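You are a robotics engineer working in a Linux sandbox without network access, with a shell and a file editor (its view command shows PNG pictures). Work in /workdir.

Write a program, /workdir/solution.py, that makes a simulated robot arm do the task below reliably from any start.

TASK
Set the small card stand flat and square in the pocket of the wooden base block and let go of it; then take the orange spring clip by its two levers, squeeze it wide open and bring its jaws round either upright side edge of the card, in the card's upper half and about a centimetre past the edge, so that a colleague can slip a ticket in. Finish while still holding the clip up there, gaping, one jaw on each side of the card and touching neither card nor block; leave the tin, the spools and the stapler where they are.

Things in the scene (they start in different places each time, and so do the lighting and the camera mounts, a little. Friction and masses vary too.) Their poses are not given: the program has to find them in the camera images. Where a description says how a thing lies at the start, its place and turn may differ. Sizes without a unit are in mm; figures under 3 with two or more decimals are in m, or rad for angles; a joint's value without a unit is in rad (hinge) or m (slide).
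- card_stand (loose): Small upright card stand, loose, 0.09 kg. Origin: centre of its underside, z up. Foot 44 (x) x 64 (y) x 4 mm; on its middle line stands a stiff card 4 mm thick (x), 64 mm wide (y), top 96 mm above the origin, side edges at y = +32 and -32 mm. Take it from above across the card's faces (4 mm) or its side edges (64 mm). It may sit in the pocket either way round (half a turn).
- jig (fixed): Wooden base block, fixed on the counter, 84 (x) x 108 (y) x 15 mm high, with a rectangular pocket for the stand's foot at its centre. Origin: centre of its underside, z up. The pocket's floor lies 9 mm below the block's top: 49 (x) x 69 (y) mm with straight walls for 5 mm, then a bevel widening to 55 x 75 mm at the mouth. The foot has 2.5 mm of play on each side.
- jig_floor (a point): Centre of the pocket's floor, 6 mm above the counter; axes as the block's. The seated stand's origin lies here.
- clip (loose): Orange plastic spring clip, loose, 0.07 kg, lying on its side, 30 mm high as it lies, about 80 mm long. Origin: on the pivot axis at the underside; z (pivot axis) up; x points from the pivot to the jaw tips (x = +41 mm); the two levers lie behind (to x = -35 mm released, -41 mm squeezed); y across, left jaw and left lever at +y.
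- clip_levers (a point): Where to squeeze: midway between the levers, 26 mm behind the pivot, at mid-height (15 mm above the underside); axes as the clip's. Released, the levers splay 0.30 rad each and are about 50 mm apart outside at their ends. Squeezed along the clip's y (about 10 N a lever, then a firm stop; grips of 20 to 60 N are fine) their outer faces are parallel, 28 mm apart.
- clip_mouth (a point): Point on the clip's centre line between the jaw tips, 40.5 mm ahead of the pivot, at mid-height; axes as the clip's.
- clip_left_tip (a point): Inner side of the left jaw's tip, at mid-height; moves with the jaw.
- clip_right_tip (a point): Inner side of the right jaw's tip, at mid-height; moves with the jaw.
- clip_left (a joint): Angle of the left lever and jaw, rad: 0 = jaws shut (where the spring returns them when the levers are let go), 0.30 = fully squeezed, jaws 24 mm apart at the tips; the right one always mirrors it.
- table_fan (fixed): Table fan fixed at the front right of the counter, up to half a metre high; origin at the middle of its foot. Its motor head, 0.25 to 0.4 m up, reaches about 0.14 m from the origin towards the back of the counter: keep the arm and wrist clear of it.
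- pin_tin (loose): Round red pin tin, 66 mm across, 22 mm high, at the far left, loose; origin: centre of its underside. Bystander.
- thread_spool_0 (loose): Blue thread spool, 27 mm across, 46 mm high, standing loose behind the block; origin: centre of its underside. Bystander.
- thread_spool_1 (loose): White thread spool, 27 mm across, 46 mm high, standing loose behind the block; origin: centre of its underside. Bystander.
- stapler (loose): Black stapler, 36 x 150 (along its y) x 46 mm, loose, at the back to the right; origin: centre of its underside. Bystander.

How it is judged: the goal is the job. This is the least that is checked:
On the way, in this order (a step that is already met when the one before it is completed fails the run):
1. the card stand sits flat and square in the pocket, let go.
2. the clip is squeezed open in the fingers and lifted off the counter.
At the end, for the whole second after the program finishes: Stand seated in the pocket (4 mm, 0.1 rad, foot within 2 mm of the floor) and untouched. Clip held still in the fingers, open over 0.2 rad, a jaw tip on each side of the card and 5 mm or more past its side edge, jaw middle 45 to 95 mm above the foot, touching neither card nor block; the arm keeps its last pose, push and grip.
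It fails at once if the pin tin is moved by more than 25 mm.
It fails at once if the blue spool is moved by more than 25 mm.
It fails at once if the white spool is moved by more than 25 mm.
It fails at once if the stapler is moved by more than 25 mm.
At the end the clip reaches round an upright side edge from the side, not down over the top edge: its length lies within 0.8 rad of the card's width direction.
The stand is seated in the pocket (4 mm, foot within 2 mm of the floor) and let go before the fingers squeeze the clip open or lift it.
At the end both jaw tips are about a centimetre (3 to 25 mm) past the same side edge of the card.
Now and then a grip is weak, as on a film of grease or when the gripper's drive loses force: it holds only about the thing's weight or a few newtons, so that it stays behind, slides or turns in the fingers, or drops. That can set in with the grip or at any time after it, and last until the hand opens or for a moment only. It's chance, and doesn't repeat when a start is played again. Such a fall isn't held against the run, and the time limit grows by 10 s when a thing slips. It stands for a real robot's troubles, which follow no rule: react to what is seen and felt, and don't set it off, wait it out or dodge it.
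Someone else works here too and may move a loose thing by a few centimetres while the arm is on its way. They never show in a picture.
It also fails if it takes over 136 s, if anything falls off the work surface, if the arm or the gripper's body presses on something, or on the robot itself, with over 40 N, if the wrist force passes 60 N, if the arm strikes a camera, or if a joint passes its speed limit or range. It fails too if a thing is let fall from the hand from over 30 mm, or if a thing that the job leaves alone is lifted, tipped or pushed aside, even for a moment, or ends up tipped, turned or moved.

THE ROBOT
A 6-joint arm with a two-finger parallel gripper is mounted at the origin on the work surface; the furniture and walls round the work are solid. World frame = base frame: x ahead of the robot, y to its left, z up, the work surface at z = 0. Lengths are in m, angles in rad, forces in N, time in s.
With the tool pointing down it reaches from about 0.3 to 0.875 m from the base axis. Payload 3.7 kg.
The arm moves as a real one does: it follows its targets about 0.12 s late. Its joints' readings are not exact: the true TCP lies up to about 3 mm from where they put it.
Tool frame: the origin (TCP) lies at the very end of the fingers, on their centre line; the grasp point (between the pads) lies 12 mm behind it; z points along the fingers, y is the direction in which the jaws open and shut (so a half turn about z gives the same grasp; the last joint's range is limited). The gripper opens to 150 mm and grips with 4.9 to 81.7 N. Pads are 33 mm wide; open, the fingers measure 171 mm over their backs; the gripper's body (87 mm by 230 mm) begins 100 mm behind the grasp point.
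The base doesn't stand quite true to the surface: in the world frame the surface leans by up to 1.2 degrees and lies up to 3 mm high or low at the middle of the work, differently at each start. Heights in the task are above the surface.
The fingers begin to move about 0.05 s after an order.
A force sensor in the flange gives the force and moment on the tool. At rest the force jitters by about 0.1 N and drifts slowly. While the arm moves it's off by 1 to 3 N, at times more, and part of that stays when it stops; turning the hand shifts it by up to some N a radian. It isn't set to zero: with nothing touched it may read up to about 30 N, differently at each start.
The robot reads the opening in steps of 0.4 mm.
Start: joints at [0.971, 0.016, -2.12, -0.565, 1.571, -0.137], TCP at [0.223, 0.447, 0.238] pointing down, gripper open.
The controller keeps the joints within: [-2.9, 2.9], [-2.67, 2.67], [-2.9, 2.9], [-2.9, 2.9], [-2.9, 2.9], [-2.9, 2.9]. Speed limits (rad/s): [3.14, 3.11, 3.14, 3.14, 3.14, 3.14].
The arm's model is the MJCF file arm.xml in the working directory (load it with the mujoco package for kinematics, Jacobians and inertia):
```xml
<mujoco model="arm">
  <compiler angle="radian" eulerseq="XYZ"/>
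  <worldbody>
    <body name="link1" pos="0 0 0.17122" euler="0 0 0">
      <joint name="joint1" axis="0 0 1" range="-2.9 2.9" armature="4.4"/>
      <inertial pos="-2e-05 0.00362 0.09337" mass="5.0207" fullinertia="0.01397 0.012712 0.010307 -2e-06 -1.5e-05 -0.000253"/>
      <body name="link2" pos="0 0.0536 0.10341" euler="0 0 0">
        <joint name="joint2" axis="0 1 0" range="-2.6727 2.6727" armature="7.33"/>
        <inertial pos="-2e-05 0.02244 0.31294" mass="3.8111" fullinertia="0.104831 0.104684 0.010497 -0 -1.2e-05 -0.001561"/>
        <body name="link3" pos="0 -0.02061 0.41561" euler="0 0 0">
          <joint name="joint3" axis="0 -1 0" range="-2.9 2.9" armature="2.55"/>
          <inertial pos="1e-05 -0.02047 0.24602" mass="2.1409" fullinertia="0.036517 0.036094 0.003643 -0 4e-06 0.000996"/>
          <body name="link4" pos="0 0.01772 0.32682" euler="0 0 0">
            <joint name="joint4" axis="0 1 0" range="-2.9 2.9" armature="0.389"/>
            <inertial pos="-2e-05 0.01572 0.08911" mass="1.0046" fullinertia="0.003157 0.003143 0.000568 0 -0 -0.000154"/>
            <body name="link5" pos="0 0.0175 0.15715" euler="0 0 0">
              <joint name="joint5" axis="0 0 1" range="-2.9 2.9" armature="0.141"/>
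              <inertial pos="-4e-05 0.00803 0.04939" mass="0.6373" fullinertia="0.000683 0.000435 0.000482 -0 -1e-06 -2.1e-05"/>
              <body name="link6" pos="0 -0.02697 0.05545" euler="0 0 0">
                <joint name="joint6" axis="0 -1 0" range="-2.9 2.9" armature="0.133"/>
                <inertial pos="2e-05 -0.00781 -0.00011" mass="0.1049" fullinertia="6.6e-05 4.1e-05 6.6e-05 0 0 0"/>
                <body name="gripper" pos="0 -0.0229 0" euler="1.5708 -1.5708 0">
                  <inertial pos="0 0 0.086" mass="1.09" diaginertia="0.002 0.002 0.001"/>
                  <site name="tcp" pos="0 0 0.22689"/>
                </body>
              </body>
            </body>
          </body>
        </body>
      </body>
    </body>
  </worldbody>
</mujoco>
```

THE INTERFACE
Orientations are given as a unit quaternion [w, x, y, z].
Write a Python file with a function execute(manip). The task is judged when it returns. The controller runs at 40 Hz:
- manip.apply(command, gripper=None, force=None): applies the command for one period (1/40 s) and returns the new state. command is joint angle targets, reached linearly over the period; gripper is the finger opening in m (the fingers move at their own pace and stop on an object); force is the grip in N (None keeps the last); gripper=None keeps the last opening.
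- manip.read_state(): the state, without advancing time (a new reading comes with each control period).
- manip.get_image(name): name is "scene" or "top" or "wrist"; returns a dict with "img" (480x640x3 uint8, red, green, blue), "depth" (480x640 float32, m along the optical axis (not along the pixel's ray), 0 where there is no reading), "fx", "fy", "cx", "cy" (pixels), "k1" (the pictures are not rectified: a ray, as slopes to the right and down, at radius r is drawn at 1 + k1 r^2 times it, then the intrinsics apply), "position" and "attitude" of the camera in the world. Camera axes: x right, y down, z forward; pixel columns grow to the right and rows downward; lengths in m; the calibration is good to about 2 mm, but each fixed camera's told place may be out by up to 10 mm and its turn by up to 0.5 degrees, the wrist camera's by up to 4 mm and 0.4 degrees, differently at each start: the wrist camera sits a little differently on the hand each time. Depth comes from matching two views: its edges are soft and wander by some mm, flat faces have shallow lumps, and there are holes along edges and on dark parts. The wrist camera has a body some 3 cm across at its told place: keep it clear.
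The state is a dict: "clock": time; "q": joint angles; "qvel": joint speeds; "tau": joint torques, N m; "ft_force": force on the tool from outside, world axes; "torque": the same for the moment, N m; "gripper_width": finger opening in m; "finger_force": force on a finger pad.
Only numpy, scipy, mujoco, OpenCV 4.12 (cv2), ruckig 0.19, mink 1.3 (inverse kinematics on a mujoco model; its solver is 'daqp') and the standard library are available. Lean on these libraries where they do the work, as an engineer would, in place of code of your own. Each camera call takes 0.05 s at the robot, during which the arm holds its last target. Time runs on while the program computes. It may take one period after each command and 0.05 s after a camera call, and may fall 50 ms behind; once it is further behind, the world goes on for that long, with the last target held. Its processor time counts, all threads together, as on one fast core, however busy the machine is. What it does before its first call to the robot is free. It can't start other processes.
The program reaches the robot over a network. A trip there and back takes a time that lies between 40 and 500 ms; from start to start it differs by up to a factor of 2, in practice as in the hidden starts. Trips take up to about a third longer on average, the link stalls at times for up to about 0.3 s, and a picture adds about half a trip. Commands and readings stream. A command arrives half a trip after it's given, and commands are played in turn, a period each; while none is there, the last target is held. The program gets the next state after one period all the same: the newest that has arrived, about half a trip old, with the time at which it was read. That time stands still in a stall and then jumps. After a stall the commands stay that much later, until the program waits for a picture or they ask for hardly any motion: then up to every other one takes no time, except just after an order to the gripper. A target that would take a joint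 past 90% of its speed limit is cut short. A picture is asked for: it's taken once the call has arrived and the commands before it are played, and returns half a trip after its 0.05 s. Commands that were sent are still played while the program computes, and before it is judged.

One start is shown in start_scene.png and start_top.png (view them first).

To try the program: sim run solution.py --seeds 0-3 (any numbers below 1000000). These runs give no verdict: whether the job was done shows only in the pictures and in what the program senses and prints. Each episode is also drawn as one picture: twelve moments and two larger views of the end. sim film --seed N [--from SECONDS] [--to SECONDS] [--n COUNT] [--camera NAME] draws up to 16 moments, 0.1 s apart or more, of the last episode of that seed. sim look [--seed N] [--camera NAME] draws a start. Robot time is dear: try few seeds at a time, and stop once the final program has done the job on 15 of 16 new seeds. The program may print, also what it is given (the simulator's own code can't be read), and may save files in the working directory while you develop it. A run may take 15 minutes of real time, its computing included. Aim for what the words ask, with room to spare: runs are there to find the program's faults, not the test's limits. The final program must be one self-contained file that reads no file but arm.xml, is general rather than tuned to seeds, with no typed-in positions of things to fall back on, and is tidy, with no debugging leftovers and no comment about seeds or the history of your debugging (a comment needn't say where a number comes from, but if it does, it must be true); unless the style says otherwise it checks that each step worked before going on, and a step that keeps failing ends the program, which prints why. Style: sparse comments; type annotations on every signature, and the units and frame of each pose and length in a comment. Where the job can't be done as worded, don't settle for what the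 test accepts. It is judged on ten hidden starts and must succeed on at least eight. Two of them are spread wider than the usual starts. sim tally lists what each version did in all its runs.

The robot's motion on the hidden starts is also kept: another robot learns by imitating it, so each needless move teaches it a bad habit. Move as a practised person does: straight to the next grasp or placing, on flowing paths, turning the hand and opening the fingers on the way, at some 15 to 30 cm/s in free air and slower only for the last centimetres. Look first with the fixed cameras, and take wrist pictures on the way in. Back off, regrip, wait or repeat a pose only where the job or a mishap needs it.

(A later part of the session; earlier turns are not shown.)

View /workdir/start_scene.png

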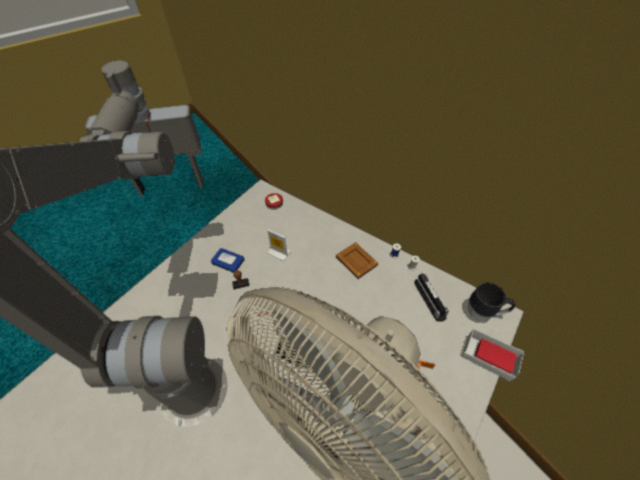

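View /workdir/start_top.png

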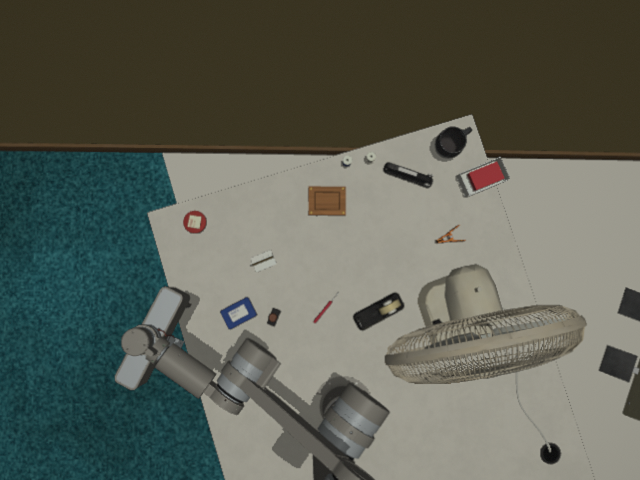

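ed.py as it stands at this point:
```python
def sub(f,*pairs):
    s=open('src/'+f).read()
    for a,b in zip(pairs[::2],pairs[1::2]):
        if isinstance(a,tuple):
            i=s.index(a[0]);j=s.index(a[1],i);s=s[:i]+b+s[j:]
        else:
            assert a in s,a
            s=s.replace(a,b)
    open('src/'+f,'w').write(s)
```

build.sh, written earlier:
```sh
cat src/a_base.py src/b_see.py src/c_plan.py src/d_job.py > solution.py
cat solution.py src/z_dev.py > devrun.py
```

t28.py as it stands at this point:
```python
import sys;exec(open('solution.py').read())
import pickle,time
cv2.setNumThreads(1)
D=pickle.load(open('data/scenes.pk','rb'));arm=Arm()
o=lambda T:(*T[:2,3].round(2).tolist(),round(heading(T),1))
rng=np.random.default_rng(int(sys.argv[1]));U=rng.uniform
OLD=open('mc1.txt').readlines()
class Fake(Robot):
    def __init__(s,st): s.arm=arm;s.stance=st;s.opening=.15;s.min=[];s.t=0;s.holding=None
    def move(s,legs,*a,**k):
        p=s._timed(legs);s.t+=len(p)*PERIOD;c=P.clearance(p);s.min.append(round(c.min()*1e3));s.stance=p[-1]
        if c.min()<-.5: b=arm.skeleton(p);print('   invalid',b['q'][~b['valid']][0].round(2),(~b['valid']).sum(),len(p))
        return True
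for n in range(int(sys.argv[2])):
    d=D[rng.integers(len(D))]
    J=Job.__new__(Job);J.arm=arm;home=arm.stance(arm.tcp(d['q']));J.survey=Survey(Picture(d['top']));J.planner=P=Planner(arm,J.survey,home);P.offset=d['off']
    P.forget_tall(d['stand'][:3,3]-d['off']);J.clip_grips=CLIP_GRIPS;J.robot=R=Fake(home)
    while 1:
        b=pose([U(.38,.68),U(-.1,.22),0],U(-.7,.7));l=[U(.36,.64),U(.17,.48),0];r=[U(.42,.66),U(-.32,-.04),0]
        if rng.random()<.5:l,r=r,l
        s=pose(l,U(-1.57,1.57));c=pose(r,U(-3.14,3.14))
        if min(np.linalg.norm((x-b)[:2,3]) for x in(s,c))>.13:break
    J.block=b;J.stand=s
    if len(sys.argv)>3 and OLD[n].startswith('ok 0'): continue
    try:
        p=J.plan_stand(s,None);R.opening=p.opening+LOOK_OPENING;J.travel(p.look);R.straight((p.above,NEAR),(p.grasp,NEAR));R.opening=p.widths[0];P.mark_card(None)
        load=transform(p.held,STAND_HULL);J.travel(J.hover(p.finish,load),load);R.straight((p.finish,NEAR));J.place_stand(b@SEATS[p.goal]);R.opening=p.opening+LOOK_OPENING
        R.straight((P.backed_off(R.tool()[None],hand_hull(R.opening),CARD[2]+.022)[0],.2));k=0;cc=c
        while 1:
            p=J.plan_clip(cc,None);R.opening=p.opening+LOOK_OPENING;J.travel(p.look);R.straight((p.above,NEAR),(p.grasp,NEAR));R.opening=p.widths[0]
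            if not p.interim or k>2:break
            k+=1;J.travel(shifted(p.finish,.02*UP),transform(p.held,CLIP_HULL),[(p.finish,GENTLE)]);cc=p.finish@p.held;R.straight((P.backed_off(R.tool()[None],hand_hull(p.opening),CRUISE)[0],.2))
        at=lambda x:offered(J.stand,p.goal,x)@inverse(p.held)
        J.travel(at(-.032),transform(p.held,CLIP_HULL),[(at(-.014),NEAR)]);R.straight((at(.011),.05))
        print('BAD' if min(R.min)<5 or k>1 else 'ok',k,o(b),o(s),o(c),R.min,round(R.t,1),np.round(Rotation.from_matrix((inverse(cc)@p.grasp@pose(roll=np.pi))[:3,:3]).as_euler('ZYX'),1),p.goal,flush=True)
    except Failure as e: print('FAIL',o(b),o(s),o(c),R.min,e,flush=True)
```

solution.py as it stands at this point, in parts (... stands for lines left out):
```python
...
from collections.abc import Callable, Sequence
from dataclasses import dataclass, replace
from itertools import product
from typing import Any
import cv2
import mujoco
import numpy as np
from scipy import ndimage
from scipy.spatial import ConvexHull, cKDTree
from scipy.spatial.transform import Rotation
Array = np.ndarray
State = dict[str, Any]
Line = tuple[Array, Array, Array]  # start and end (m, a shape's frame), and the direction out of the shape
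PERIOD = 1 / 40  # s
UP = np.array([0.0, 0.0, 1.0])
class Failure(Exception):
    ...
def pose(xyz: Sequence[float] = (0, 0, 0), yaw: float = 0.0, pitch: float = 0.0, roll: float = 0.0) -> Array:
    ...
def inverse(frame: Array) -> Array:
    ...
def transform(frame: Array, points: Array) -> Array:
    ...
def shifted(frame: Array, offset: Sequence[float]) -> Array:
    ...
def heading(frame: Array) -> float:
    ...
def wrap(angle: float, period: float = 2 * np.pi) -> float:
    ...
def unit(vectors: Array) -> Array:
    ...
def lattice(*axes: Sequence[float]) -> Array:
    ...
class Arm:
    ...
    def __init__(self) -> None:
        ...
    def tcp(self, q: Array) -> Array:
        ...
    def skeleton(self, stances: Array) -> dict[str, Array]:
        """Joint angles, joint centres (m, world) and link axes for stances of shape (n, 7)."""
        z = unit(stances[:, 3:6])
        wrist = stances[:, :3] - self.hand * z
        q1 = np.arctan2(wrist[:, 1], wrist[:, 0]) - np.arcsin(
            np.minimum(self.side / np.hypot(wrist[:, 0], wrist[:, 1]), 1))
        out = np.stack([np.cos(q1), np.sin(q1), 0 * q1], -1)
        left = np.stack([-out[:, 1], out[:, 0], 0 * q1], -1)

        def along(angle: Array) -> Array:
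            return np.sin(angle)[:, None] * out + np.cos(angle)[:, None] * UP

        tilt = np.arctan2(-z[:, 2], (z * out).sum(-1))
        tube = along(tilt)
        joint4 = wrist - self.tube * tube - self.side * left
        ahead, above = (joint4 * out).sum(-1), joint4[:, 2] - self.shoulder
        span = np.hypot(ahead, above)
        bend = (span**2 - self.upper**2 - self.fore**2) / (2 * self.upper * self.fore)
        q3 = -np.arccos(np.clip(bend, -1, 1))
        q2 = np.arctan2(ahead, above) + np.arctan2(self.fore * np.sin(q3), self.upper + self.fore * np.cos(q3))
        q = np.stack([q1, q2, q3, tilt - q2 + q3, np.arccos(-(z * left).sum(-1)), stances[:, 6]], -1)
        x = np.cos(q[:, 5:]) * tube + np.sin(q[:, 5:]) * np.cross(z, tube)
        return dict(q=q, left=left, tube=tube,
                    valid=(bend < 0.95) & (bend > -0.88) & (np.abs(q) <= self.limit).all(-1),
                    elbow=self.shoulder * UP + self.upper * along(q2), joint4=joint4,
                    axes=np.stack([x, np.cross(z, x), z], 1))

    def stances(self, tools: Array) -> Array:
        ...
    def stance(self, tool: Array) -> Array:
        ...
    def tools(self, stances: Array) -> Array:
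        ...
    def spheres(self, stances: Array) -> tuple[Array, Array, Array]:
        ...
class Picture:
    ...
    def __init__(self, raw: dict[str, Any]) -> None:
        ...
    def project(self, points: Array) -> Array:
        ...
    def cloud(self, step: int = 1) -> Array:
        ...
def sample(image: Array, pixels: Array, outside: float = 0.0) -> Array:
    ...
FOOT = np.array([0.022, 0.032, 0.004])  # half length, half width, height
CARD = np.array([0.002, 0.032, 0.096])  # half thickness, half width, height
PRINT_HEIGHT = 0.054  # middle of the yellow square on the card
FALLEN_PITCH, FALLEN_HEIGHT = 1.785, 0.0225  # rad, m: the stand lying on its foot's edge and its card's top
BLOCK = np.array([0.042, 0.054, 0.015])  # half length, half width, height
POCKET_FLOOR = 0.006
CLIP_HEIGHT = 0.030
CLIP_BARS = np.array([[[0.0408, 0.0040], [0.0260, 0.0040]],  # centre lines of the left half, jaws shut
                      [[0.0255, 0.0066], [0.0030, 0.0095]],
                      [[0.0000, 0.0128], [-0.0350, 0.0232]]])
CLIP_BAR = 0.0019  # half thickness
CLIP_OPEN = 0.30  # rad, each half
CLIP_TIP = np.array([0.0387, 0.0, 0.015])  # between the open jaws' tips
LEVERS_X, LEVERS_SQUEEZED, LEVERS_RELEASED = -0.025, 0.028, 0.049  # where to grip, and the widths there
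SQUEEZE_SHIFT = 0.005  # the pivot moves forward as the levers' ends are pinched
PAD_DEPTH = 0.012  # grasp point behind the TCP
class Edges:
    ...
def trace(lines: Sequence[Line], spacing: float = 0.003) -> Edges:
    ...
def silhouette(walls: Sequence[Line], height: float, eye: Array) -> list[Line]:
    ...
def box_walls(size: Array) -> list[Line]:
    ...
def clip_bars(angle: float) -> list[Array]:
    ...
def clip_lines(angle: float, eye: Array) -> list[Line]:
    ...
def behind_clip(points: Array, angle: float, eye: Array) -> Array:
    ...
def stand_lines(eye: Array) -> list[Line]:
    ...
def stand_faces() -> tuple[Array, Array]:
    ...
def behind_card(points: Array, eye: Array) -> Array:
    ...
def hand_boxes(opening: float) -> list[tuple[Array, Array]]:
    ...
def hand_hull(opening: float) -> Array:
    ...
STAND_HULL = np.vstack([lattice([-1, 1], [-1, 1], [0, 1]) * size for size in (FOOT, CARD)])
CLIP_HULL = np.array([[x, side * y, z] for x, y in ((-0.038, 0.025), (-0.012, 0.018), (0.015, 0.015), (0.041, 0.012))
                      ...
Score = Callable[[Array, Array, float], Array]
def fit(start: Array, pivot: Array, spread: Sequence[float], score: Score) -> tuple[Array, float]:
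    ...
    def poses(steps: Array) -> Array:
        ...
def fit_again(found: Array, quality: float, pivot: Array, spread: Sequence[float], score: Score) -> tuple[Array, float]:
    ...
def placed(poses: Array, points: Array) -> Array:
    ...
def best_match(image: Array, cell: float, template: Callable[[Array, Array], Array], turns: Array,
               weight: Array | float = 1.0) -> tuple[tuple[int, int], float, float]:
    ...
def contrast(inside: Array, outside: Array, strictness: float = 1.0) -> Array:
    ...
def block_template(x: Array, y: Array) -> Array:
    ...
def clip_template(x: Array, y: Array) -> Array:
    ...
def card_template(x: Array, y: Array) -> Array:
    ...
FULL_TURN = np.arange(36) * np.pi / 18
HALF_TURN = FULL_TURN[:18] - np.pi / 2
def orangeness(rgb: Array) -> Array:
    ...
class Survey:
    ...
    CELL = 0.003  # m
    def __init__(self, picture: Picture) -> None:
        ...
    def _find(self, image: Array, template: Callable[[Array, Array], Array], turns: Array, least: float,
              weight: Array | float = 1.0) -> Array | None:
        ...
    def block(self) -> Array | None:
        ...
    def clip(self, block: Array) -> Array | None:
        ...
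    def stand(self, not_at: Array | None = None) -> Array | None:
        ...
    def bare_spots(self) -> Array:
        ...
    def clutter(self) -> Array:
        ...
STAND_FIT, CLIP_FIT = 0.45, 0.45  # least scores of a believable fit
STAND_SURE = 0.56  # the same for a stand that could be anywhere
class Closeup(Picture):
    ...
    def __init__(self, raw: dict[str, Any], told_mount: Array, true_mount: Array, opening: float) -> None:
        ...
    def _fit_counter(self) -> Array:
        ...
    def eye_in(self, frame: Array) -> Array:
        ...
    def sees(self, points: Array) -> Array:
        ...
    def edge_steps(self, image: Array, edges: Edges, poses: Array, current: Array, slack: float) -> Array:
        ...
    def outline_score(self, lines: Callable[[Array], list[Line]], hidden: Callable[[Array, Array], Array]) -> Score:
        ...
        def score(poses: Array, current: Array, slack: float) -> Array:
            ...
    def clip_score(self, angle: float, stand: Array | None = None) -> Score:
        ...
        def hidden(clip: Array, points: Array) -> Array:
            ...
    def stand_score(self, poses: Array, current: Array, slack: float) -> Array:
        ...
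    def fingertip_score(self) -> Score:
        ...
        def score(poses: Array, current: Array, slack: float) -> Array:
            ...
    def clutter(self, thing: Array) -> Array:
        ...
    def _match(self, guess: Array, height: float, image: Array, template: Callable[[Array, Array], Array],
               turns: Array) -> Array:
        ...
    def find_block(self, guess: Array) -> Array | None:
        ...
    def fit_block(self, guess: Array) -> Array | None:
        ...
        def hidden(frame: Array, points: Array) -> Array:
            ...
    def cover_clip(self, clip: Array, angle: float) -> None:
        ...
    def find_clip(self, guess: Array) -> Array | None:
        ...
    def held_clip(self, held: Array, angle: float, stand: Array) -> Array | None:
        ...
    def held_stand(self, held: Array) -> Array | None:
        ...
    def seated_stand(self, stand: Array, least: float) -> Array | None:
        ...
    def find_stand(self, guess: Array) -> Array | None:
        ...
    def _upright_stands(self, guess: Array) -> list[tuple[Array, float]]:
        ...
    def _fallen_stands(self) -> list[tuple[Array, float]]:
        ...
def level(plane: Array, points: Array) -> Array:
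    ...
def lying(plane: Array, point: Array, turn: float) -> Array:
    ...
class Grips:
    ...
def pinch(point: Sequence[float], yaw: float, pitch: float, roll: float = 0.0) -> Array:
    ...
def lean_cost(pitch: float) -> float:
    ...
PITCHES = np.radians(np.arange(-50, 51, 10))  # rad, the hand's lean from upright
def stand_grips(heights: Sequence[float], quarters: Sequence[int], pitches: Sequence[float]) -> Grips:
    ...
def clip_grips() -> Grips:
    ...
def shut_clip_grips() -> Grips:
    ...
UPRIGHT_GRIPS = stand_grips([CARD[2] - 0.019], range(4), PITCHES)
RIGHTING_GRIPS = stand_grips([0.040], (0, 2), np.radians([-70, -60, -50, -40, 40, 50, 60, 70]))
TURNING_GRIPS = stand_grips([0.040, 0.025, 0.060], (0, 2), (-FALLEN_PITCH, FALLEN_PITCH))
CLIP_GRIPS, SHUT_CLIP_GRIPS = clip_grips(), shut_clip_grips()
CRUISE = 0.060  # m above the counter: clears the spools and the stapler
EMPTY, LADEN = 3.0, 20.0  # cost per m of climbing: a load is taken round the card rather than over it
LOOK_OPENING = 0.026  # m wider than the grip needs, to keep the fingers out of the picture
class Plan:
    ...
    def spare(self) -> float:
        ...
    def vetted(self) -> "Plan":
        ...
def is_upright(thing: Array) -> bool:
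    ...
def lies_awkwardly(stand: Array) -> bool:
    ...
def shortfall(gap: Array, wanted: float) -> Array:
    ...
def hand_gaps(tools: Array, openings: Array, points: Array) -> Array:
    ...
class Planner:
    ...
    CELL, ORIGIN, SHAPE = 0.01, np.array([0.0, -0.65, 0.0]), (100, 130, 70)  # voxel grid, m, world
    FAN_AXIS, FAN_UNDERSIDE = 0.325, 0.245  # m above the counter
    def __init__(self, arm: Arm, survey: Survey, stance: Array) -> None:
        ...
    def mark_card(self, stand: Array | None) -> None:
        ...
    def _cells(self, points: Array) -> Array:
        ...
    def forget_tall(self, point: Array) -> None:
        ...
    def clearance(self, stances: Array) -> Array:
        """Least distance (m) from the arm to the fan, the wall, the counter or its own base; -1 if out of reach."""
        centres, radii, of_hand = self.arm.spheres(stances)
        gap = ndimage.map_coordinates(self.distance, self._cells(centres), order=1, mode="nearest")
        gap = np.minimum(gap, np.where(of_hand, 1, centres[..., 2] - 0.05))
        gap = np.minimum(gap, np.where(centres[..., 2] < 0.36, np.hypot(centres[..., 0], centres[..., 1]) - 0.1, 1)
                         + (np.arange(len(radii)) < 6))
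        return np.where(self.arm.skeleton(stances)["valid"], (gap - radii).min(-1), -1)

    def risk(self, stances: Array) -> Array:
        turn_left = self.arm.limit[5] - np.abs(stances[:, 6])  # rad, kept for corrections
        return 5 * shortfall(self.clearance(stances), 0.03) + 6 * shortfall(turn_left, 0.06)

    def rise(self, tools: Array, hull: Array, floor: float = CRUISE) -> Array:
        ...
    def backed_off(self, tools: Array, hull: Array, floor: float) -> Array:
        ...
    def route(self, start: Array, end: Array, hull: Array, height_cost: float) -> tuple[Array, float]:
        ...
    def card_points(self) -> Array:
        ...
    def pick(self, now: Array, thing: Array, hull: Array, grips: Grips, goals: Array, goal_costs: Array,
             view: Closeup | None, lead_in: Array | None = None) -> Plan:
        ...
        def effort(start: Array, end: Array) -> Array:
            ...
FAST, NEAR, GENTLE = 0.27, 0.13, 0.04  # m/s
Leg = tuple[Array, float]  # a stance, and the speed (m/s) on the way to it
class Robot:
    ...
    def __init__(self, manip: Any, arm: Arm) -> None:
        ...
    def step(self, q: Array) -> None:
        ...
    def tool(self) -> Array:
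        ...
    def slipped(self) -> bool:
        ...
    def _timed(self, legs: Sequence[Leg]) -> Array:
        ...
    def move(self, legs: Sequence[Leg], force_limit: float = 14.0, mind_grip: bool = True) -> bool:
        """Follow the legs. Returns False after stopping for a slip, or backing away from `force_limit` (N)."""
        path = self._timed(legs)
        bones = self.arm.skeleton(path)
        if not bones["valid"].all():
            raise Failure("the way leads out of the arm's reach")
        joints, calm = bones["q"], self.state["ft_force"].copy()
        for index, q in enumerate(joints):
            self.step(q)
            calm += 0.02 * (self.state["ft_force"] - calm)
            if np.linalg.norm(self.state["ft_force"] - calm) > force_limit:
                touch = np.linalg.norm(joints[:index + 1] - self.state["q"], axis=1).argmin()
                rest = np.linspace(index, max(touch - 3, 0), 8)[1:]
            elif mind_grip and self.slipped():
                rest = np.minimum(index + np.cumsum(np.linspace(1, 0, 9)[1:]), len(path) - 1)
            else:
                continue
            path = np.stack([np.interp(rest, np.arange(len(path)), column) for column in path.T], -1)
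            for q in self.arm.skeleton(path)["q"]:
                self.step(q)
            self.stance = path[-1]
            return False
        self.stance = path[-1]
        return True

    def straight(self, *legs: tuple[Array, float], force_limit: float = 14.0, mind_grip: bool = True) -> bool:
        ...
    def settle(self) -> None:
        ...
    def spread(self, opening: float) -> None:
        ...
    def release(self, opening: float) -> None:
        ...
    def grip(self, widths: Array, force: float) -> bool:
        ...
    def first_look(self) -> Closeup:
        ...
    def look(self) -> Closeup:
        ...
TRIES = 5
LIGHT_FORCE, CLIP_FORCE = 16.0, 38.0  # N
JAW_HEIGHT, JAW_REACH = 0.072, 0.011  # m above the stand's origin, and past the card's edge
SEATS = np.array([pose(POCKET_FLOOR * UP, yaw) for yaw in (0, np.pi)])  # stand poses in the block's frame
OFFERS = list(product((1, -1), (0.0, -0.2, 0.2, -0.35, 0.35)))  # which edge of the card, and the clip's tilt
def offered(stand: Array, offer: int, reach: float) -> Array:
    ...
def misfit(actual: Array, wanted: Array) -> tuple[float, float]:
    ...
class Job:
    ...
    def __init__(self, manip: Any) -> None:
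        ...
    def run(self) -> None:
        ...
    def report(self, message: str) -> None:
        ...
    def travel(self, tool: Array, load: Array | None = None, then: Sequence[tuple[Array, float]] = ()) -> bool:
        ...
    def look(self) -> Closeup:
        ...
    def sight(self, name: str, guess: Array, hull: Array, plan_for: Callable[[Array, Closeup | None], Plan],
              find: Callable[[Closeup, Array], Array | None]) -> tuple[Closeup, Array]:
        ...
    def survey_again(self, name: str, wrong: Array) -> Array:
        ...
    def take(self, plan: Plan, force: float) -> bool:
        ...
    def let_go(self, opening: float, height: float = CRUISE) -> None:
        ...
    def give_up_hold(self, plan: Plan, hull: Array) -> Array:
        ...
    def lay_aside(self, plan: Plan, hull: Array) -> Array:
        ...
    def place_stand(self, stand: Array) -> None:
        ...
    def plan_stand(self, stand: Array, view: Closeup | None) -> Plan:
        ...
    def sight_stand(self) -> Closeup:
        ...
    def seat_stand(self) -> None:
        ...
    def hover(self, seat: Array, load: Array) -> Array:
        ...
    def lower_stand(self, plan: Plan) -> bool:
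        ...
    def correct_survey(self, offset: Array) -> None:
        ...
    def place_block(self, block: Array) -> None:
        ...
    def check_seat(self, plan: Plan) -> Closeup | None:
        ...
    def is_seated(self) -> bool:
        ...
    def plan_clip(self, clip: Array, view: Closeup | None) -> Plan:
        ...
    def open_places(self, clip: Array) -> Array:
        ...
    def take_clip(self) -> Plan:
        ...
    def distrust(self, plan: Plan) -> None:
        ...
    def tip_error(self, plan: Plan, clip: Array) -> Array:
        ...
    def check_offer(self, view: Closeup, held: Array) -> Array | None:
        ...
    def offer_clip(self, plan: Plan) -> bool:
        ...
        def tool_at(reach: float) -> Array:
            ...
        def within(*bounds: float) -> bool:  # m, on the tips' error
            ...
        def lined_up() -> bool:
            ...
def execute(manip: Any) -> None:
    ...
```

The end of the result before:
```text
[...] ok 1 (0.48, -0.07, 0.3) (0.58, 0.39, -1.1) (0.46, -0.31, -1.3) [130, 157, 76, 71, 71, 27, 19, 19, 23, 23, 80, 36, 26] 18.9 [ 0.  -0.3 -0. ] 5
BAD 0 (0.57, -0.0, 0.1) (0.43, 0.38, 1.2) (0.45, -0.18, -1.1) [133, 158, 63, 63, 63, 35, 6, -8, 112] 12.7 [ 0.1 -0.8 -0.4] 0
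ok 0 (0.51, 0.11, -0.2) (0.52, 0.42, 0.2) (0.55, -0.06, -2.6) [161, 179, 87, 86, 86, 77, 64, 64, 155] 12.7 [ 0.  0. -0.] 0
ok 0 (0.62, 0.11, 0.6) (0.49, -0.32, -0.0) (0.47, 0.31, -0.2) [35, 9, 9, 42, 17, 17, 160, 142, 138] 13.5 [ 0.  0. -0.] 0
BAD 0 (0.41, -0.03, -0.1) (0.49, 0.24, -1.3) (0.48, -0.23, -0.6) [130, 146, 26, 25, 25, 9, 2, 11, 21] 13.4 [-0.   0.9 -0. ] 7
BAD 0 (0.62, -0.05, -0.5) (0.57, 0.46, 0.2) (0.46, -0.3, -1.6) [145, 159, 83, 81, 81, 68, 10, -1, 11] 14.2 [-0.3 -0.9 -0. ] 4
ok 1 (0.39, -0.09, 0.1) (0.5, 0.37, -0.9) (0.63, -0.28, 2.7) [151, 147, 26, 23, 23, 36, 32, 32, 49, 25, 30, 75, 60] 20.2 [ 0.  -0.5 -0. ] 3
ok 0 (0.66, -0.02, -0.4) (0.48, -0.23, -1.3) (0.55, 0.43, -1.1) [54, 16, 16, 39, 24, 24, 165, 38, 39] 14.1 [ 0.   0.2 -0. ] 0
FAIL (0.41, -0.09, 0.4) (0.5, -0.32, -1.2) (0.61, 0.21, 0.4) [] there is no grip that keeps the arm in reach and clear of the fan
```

```bash
cd /workdir && cat > e39.py <<'EOF'
from ed import sub
sub('a_base.py',
'''        return dict(q=q, left=left, tube=tube,
                    valid=(bend < 0.95) & (bend > -0.88) & (np.abs(q) <= self.limit).all(-1),
''','''        # The slack (rad) is the way left to a joint's limit, or to a folded or stretched elbow.
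        slack = np.min([(self.limit - np.abs(q)).min(-1), q3 + 2.65, -0.32 - q3], axis=0)
        return dict(q=q, left=left, tube=tube, slack=slack,
''')
sub('c_plan.py',
'''        turn_left = self.arm.limit[5] - np.abs(stances[:, 6])  # rad, kept for corrections
        return 5 * shortfall(self.clearance(stances), 0.03) + 6 * shortfall(turn_left, 0.06)
''','''        return 5 * shortfall(self.clearance(stances), 0.03)
''',
'''        return np.where(self.arm.skeleton(stances)["valid"], (gap - radii).min(-1), -1)
''','''        slack = self.arm.skeleton(stances)["slack"]  # little of it counts as little distance, to allow for corrections
        return np.where(slack > 0, np.minimum((gap - radii).min(-1), 0.5 * slack), -1)
''')
sub('d_job.py','''if not bones["valid"].all():''','''if bones["slack"].min() < -0.02:''')
EOF
python e39.py && sh build.sh && awk 'length>120{print FILENAME":"FNR": "length}' solution.py; grep -n '"valid"' solution.py
sed -i "s/b\['q'\]\[~b\['valid'\]\]\[0\].round(2),(~b\['valid'\]).sum(),len(p)/b['slack'].min()/" t28.py
export OMP_NUM_THREADS=1; python t28.py 1 240 x; python t28.py 2 150 > mc2.txt;  cut -d' ' -f1,2 mc2.txt| sort | uniq -c; grep -v "^ok 0" mc2.txt
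```

```text
1087:        return np.stack([np.convolve(np.interp(clock, times, column), blend / blend.sum(), "valid")
ok 1 (0.52, 0.18, -0.3) (0.37, 0.43, 0.8) (0.43, -0.29, -1.0) [151, 95, 95, 138, 138, 97, 28, 28, 24, 24, 29, 24, 50] 18.0 [ 0.  0. -0.] 5
ok 1 (0.42, 0.05, 0.5) (0.49, 0.36, 0.5) (0.44, -0.24, -0.8) [156, 169, 64, 57, 57, 46, 19, 19, 29, 29, 77, 44, 27] 18.3 [-0.1 -0.7 -0. ] 0
BAD 0 (0.62, 0.11, 0.2) (0.43, -0.31, 0.2) (0.43, 0.21, -0.5) [53, -8, -8, 38, 40, 25, 70, 72, 113] 14.7 [ 0.  0. -0.] 5
ok 1 (0.4, 0.12, 0.6) (0.58, 0.18, 0.3) (0.43, -0.18, 2.4) [153, 147, 33, 18, 18, 38, 23, 23, 98, 55, 62, 35, 28] 18.0 [ 0.  -0.5 -0. ] 5
BAD 0 (0.66, -0.0, 0.1) (0.44, -0.22, 0.3) (0.48, 0.42, 2.6) [58, 19, 1, 1, 9, 9, 162, 74, 74] 15.6 [ 0.  0. -0.] 5
ok 1 (0.52, 0.07, -0.4) (0.46, 0.31, -0.9) (0.44, -0.32, 1.9) [156, 163, 57, 56, 56, 48, 15, 15, 20, 20, 37, 27, 39] 17.0 [ 0.   0.3 -0. ] 5
ok 0 (0.52, 0.09, -0.7) (0.48, 0.32, -0.2) (0.65, -0.15, -0.0) [144, 164, 67, 66, 66, 30, 30, 34, 140] 12.0 [ 0.  0. -0.] 0
ok 1 (0.48, -0.07, 0.3) (0.58, 0.39, -1.1) (0.46, -0.31, -1.3) [130, 157, 76, 71, 71, 27, 19, 19, 23, 23, 80, 33, 26] 18.9 [ 0.  -0.3 -0. ] 5
BAD 0 (0.57, -0.0, 0.1) (0.43, 0.38, 1.2) (0.45, -0.18, -1.1) [133, 158, 63, 63, 63, 35, 6, -8, 112] 12.7 [ 0.1 -0.8 -0.4] 0
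ok 0 (0.51, 0.11, -0.2) (0.52, 0.42, 0.2) (0.55, -0.06, -2.6) [161, 179, 87, 86, 86, 77, 64, 64, 155] 12.7 [ 0.  0. -0.] 0
ok 0 (0.62, 0.11, 0.6) (0.49, -0.32, -0.0) (0.47, 0.31, -0.2) [35, 9, 9, 42, 17, 17, 160, 142, 138] 13.5 [ 0.  0. -0.] 0
BAD 0 (0.41, -0.03, -0.1) (0.49, 0.24, -1.3) (0.48, -0.23, -0.6) [130, 146, 26, 25, 25, 9, 2, 11, 21] 13.4 [-0.   0.9 -0. ] 7
BAD 0 (0.62, -0.05, -0.5) (0.57, 0.46, 0.2) (0.46, -0.3, -1.6) [145, 159, 83, 81, 81, 68, 10, -1, 11] 14.2 [-0.3 -0.9 -0. ] 4
ok 1 (0.39, -0.09, 0.1) (0.5, 0.37, -0.9) (0.63, -0.28, 2.7) [151, 147, 26, 23, 23, 36, 32, 32, 49, 21, 21, 58, 34] 20.2 [-0.1 -0.5 -0. ] 3
ok 0 (0.66, -0.02, -0.4) (0.48, -0.23, -1.3) (0.55, 0.43, -1.1) [54, 16, 16, 39, 24, 24, 165, 38, 39] 14.1 [ 0.   0.2 -0. ] 0
FAIL (0.41, -0.09, 0.4) (0.5, -0.32, -1.2) (0.61, 0.21, 0.4) [] there is no grip that keeps the arm in reach and clear of the fan
      1 BAD 0
    147 ok 0
      2 ok 1
ok 1 (0.62, 0.03, 0.0) (0.4, 0.43, 1.5) (0.64, -0.32, 2.3) [147, 175, 107, 107, 107, 38, 21, 21, 35, 31, 31, 43, 75] 17.6 [ 0.  0. -0.] 5
ok 1 (0.39, 0.2, -0.7) (0.62, 0.31, -1.0) (0.46, -0.23, 2.0) [139, 121, 59, 44, 44, 33, 32, 32, 142, 42, 42, 45, 98] 19.8 [ 0.  0. -0.] 0
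BAD 0 (0.63, -0.03, -0.1) (0.43, -0.27, 0.5) (0.48, 0.32, -0.1) [86, 5, -7, -4, 0, 0, 178, 91, 92] 15.7 [ 0.  0. -0.] 5
```

```bash
cd /workdir && sim run solution.py --seeds 120-127 2>&1 | cut -c1-220
```

```text
seed 120: ran (27.12 s, 1.88 s of it while the program computed)
  peaks (forces smoothed over 0.04 s; joint_speed as a share of its limit): {'wrist_N': 5.66, 'joint_speed': 0.54}
  printed:
     14.8 s: the stand is seated
     25.3 s: the open clip is round the card's edge
seed 121: ran (22.13 s, 2.04 s of it while the program computed)
  peaks (forces smoothed over 0.04 s; joint_speed as a share of its limit): {'wrist_N': 5.97, 'joint_speed': 0.51}; upsets: ['card_stand was moved 15 mm at 2.5 s']
  printed:
     11.3 s: the stand is seated
     20.4 s: the open clip is round the card's edge
seed 122: ran (25.3 s, 1.79 s of it while the program computed)
  peaks (forces smoothed over 0.04 s; joint_speed as a share of its limit): {'wrist_N': 5.91, 'joint_speed': 0.54}; upsets: ['card_stand was moved 25 mm at 4.2 s']
  printed:
     12.7 s: the stand is seated
     23.6 s: the open clip is round the card's edge
seed 123: ran (22.68 s, 1.8 s of it while the program computed)
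  peaks (forces smoothed over 0.04 s; joint_speed as a share of its limit): {'wrist_N': 5.88, 'joint_speed': 0.54}; upsets: ['card_stand was moved 18 mm at 2.9 s']
  printed:
     12.1 s: the stand is seated
     20.9 s: the open clip is round the card's edge
seed 124: ran (25.39 s, 1.98 s of it while the program computed)
  peaks (forces smoothed over 0.04 s; joint_speed as a share of its limit): {'wrist_N': 5.93, 'joint_speed': 0.54}
  printed:
     13.0 s: the stand is seated
     23.6 s: the open clip is round the card's edge
seed 125: ran (22.91 s, 2.12 s of it while the program computed)
  peaks (forces smoothed over 0.04 s; joint_speed as a share of its limit): {'wrist_N': 5.74, 'joint_speed': 0.42}; upsets: ['card_stand was moved 32 mm at 2.7 s']
  printed:
     11.4 s: the stand is seated
     21.2 s: the open clip is round the card's edge
seed 126: ran (24.75 s, 2.03 s of it while the program computed)
  peaks (forces smoothed over 0.04 s; joint_speed as a share of its limit): {'wrist_N': 5.88, 'joint_speed': 0.52}; upsets: ['card_stand was moved 18 mm at 4.6 s']
  printed:
     14.2 s: the stand is seated
     23.0 s: the open clip is round the card's edge
seed 127: ran (21.25 s, 1.87 s of it while the program computed)
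  peaks (forces smoothed over 0.04 s; joint_speed as a share of its limit): {'wrist_N': 6.27, 'joint_speed': 0.43}
  printed:
     11.6 s: the stand is seated
     19.6 s: the open clip is round the card's edge
seed 120 drawn, picture: /workdir/pics/film_66_120.png
seed 121 drawn, picture: /workdir/pics/film_66_121.png
seed 122 drawn, picture: /workdir/pics/film_66_122.png
seed 123 drawn, picture: /workdir/pics/film_66_123.png
seed 124 drawn, picture: /workdir/pics/film_66_124.png
seed 125 drawn, picture: /workdir/pics/film_66_125.png
seed 126 drawn, picture: /workdir/pics/film_66_126.png
seed 127 drawn, picture: /workdir/pics/film_66_127.png
8 run
```

```bash
cd /workdir && sim run solution.py --seeds 128-135 2>&1 | cut -c1-220; python - <<'EOF'
import cv2,glob,numpy as np
ims=[]
for s in range(120,136):
    f=sorted(glob.glob(f'/workdir/pics/film_*_{s}.png'))[-1];im=cv2.imread(f)[675:1050,90:450].copy();cv2.putText(im,str(s),(5,365),0,.9,(0,0,255),2);ims.append(cv2.resize(im,None,fx=1.3,fy=1.3))
cv2.imwrite('/workdir/pics/m.png',np.vstack([np.hstack(ims[i:i+4]) for i in range(0,16,4)]))
EOF
```

View /workdir/pics/m.png

```text
seed 128: ran (32.16 s, 2.1 s of it while the program computed)
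  peaks (forces smoothed over 0.04 s; joint_speed as a share of its limit): {'wrist_N': 6.53, 'joint_speed': 0.54}
  printed:
      8.0 s: the stand is not held as it should be
     19.5 s: the stand is seated
     30.4 s: the open clip is round the card's edge
seed 129: ran (24.84 s, 3.08 s of it while the program computed)
  peaks (forces smoothed over 0.04 s; joint_speed as a share of its limit): {'wrist_N': 5.96, 'joint_speed': 0.45}
  printed:
     11.6 s: the stand is seated
     23.1 s: the open clip is round the card's edge
seed 130: ran (25.46 s, 1.81 s of it while the program computed)
  peaks (forces smoothed over 0.04 s; joint_speed as a share of its limit): {'wrist_N': 6.64, 'joint_speed': 0.54}; upsets: ['card_stand was moved 34 mm at 3.6 s']
  printed:
     11.7 s: the stand is seated
     23.8 s: the open clip is round the card's edge
seed 131: ran (25.62 s, 1.94 s of it while the program computed)
  peaks (forces smoothed over 0.04 s; joint_speed as a share of its limit): {'wrist_N': 5.77, 'joint_speed': 0.54}
  printed:
     14.4 s: the stand is seated
     23.9 s: the open clip is round the card's edge
seed 132: ran (25.5 s, 1.89 s of it while the program computed)
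  peaks (forces smoothed over 0.04 s; joint_speed as a share of its limit): {'wrist_N': 6.18, 'joint_speed': 0.54}
  printed:
     13.9 s: the stand is seated
     23.7 s: the open clip is round the card's edge
seed 133: ran (25.98 s, 2.52 s of it while the program computed)
  peaks (forces smoothed over 0.04 s; joint_speed as a share of its limit): {'wrist_N': 9.94, 'joint_speed': 0.54}; upsets: ['card_stand was moved 21 mm at 2.8 s']
  printed:
     11.9 s: the stand is seated
     24.2 s: the open clip is round the card's edge
seed 134: ran (24.07 s, 1.83 s of it while the program computed)
  peaks (forces smoothed over 0.04 s; joint_speed as a share of its limit): {'wrist_N': 5.86, 'joint_speed': 0.54}; upsets: ['card_stand was moved 31 mm at 3.8 s']
  printed:
     12.2 s: the stand is seated
     22.4 s: the open clip is round the card's edge
seed 135: ran (25.65 s, 1.82 s of it while the program computed)
  peaks (forces smoothed over 0.04 s; joint_speed as a share of its limit): {'wrist_N': 10.15, 'joint_speed': 0.42}
  printed:
     13.3 s: the stand is seated
     23.9 s: the open clip is round the card's edge
seed 128 drawn, picture: /workdir/pics/film_74_128.png
seed 129 drawn, picture: /workdir/pics/film_74_129.png
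seed 130 drawn, picture: /workdir/pics/film_74_130.png
seed 131 drawn, picture: /workdir/pics/film_74_131.png
seed 132 drawn, picture: /workdir/pics/film_74_132.png
seed 133 drawn, picture: /workdir/pics/film_74_133.png
seed 134 drawn, picture: /workdir/pics/film_74_134.png
seed 135 drawn, picture: /workdir/pics/film_74_135.png
8 run
```

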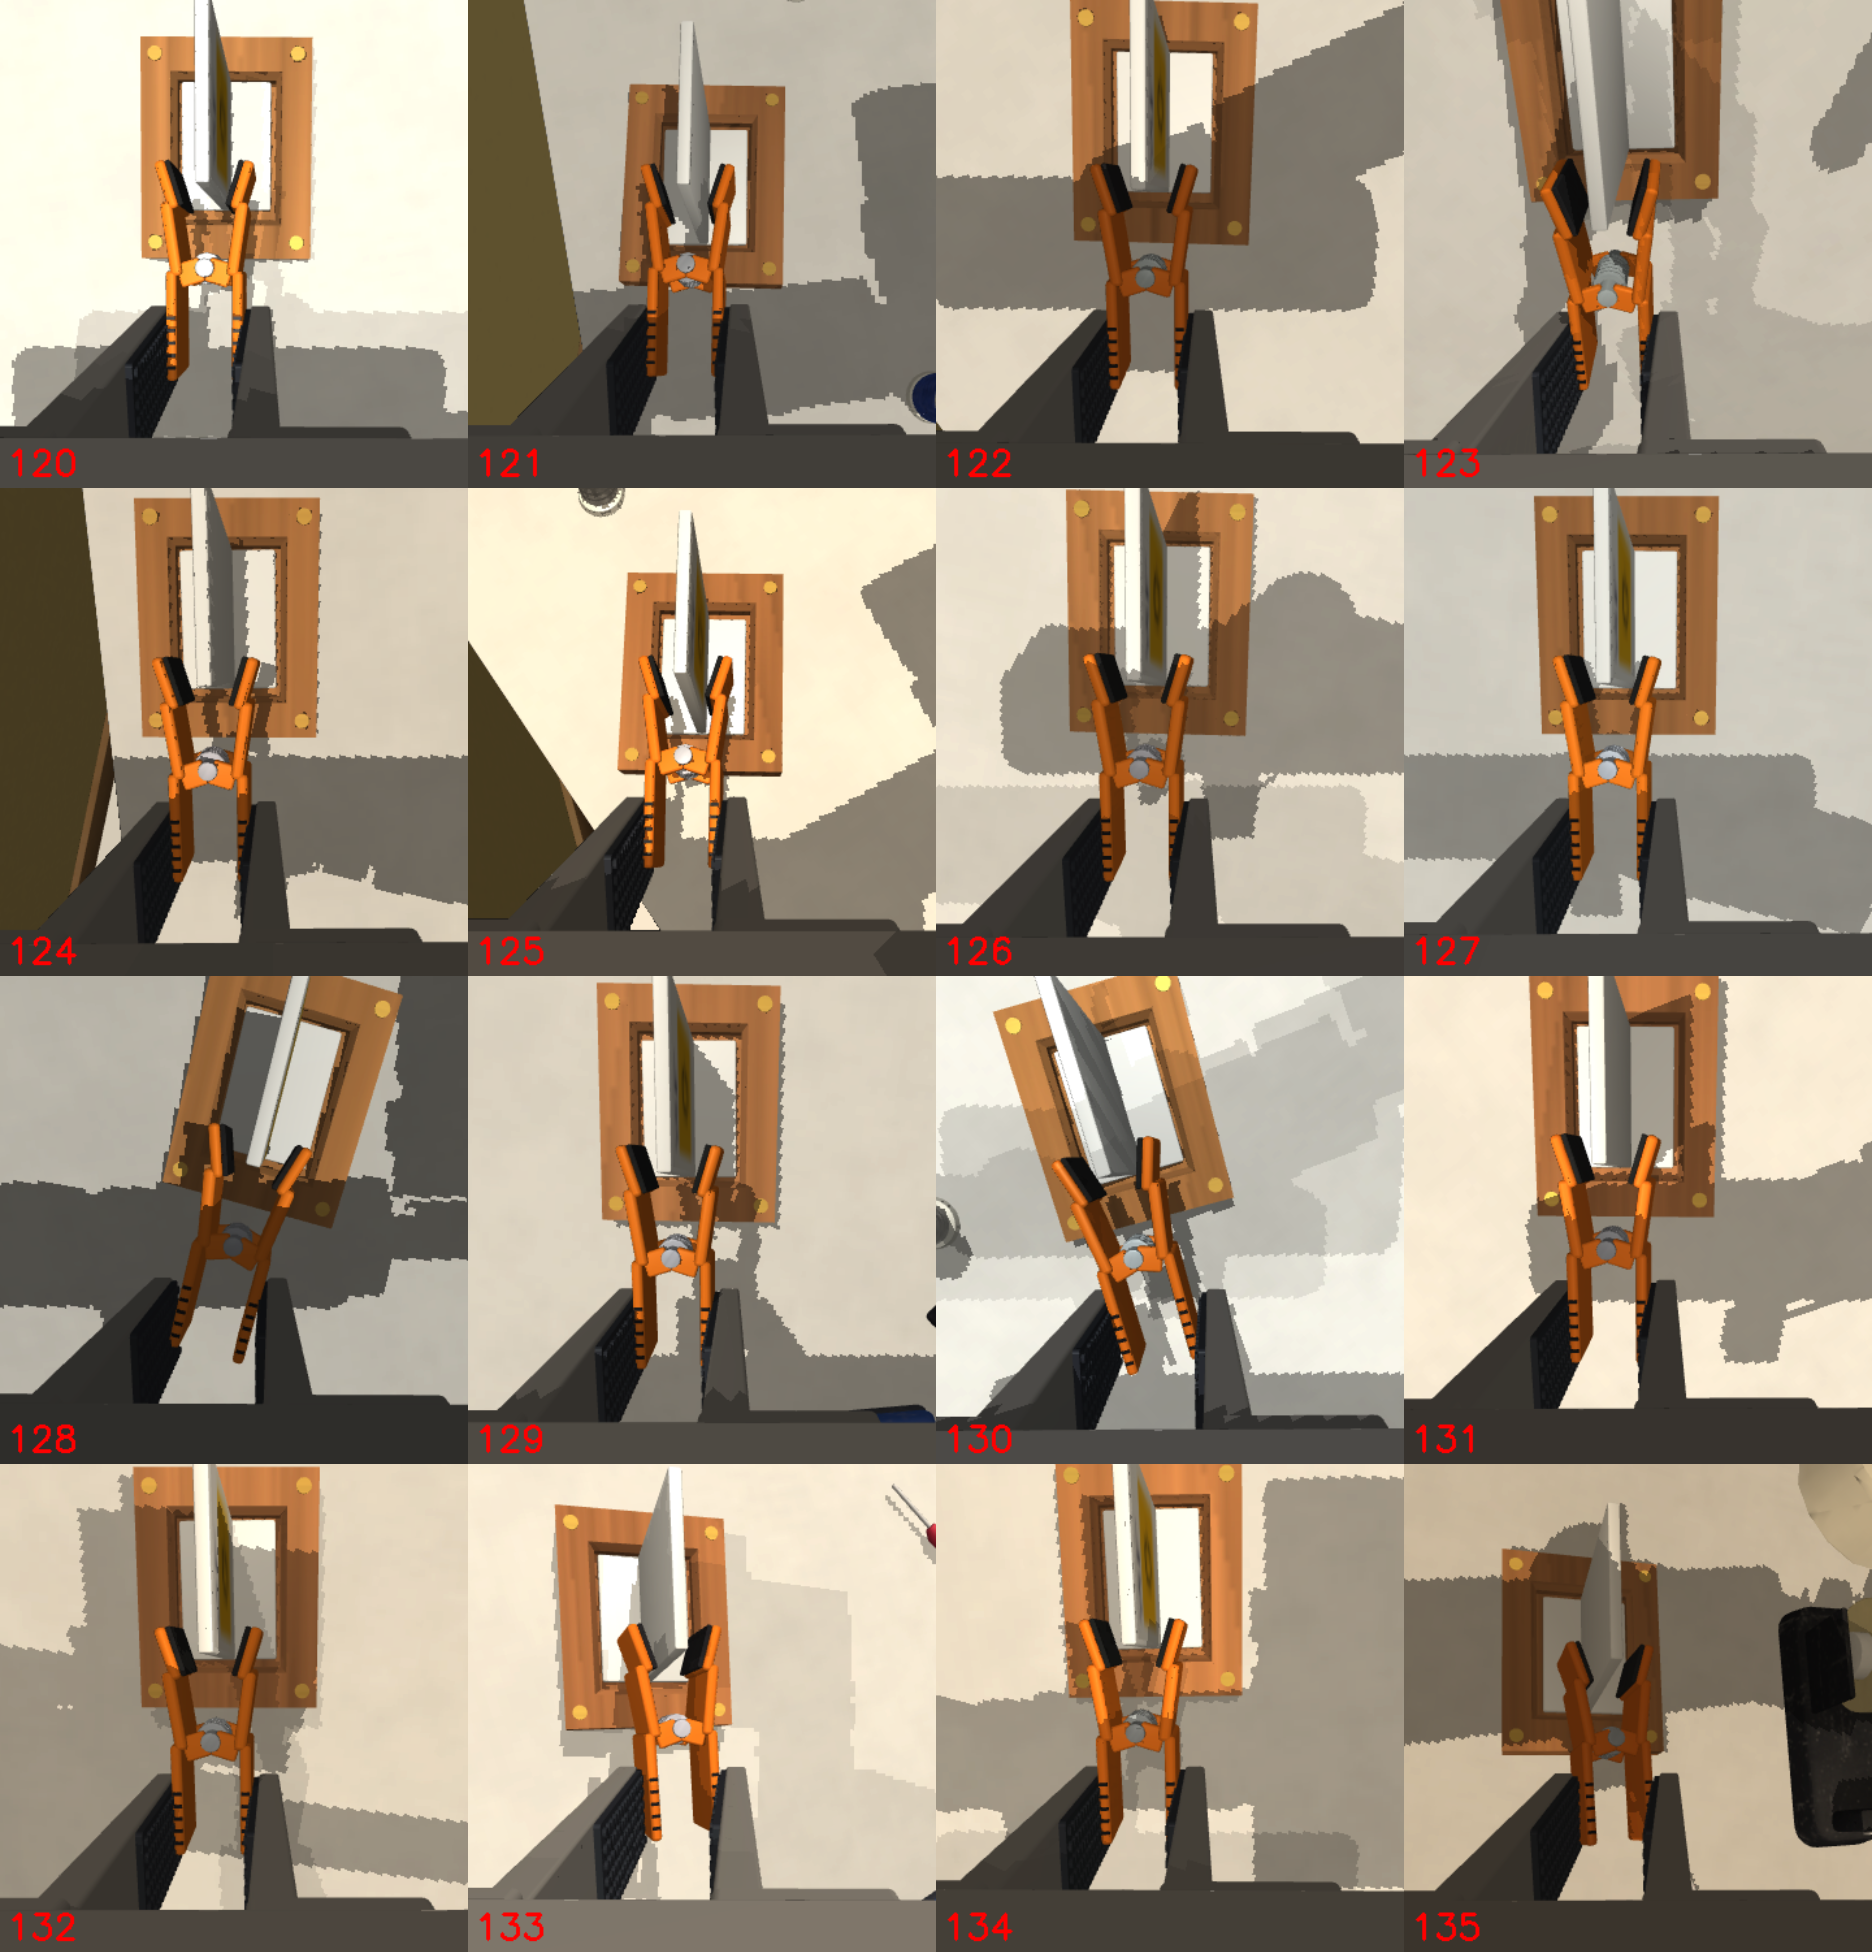

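```bash
cd /workdir && sim tally | tail -9; grep -nE "open\(|pickle|seed|print\(|TODO" solution.py; wc -l solution.py; sim film --seed 128 --from 5 --to 14 --n 12 --camera wrist
```

```text
version 12, f3.py: 2 runs, on seeds 18-19; peak wrist force 7 N, highest fall 30 mm, largest shift of a thing to be left alone 4 mm
version 13, f3.py: 2 runs, on seeds 18-19; peak wrist force 6 N, highest fall 29 mm, largest shift of a thing to be left alone 4 mm
version 14, f3.py: 2 runs, on seeds 18-19; peak wrist force 55 N, highest fall 29 mm, largest shift of a thing to be left alone 46 mm
version 15, devrun.py: 4 runs, on seeds 100-103; peak wrist force 6 N, highest fall 0 mm, largest shift of a thing to be left alone 0 mm
version 16, devrun.py: 8 runs, on seeds 103-110; peak wrist force 7 N, highest fall 0 mm, largest shift of a thing to be left alone 0 mm
version 17, f1.py: 1 runs, on seeds 103; peak wrist force 6 N, highest fall 0 mm, largest shift of a thing to be left alone 0 mm
version 18, devrun.py: 1 runs, on seeds 105; peak wrist force 6 N, highest fall 2 mm, largest shift of a thing to be left alone 0 mm
version 19, f2.py: 1 runs, on seeds 107; peak wrist force 6 N, highest fall 0 mm, largest shift of a thing to be left alone 0 mm
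version 20, solution.py as it stands: 16 runs, on seeds 120-135; peak wrist force 10 N, highest fall 0 mm, largest shift of a thing to be left alone 0 mm
1233:        print(f"{self.robot.state['clock']:5.1f} s: {message}")
1565:        print(f"Giving up: {reason}")
1565 solution.py
picture: /workdir/pics/part_0_128.png
```

View /workdir/pics/part_0_128.png

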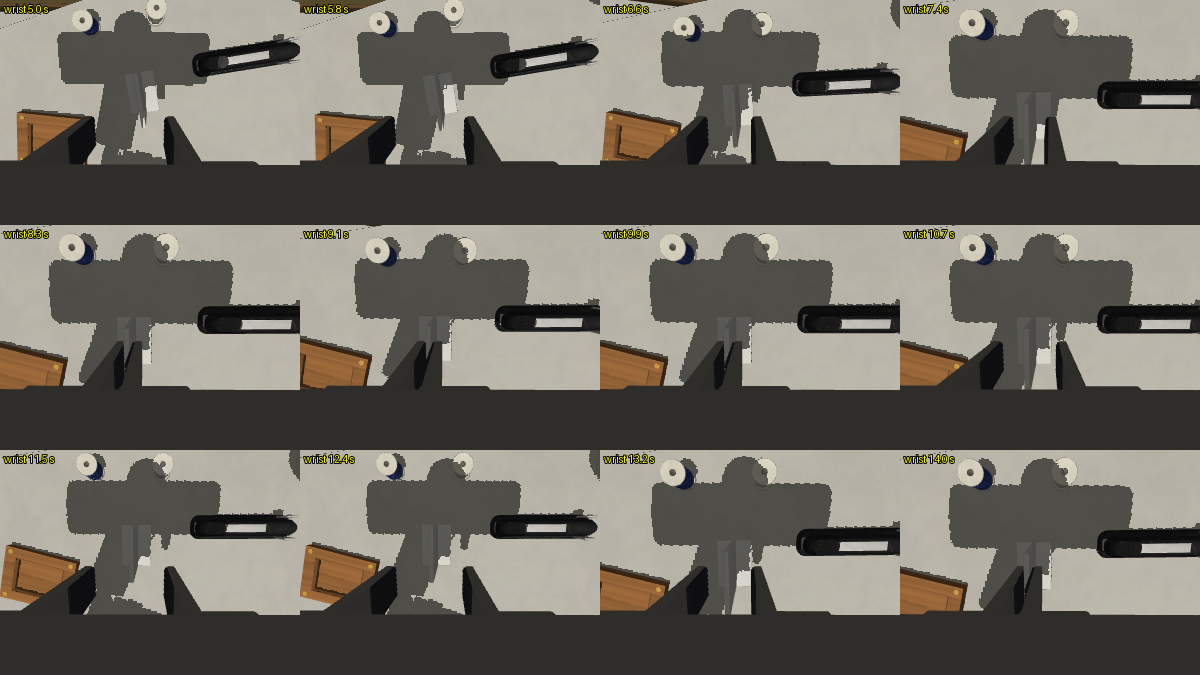

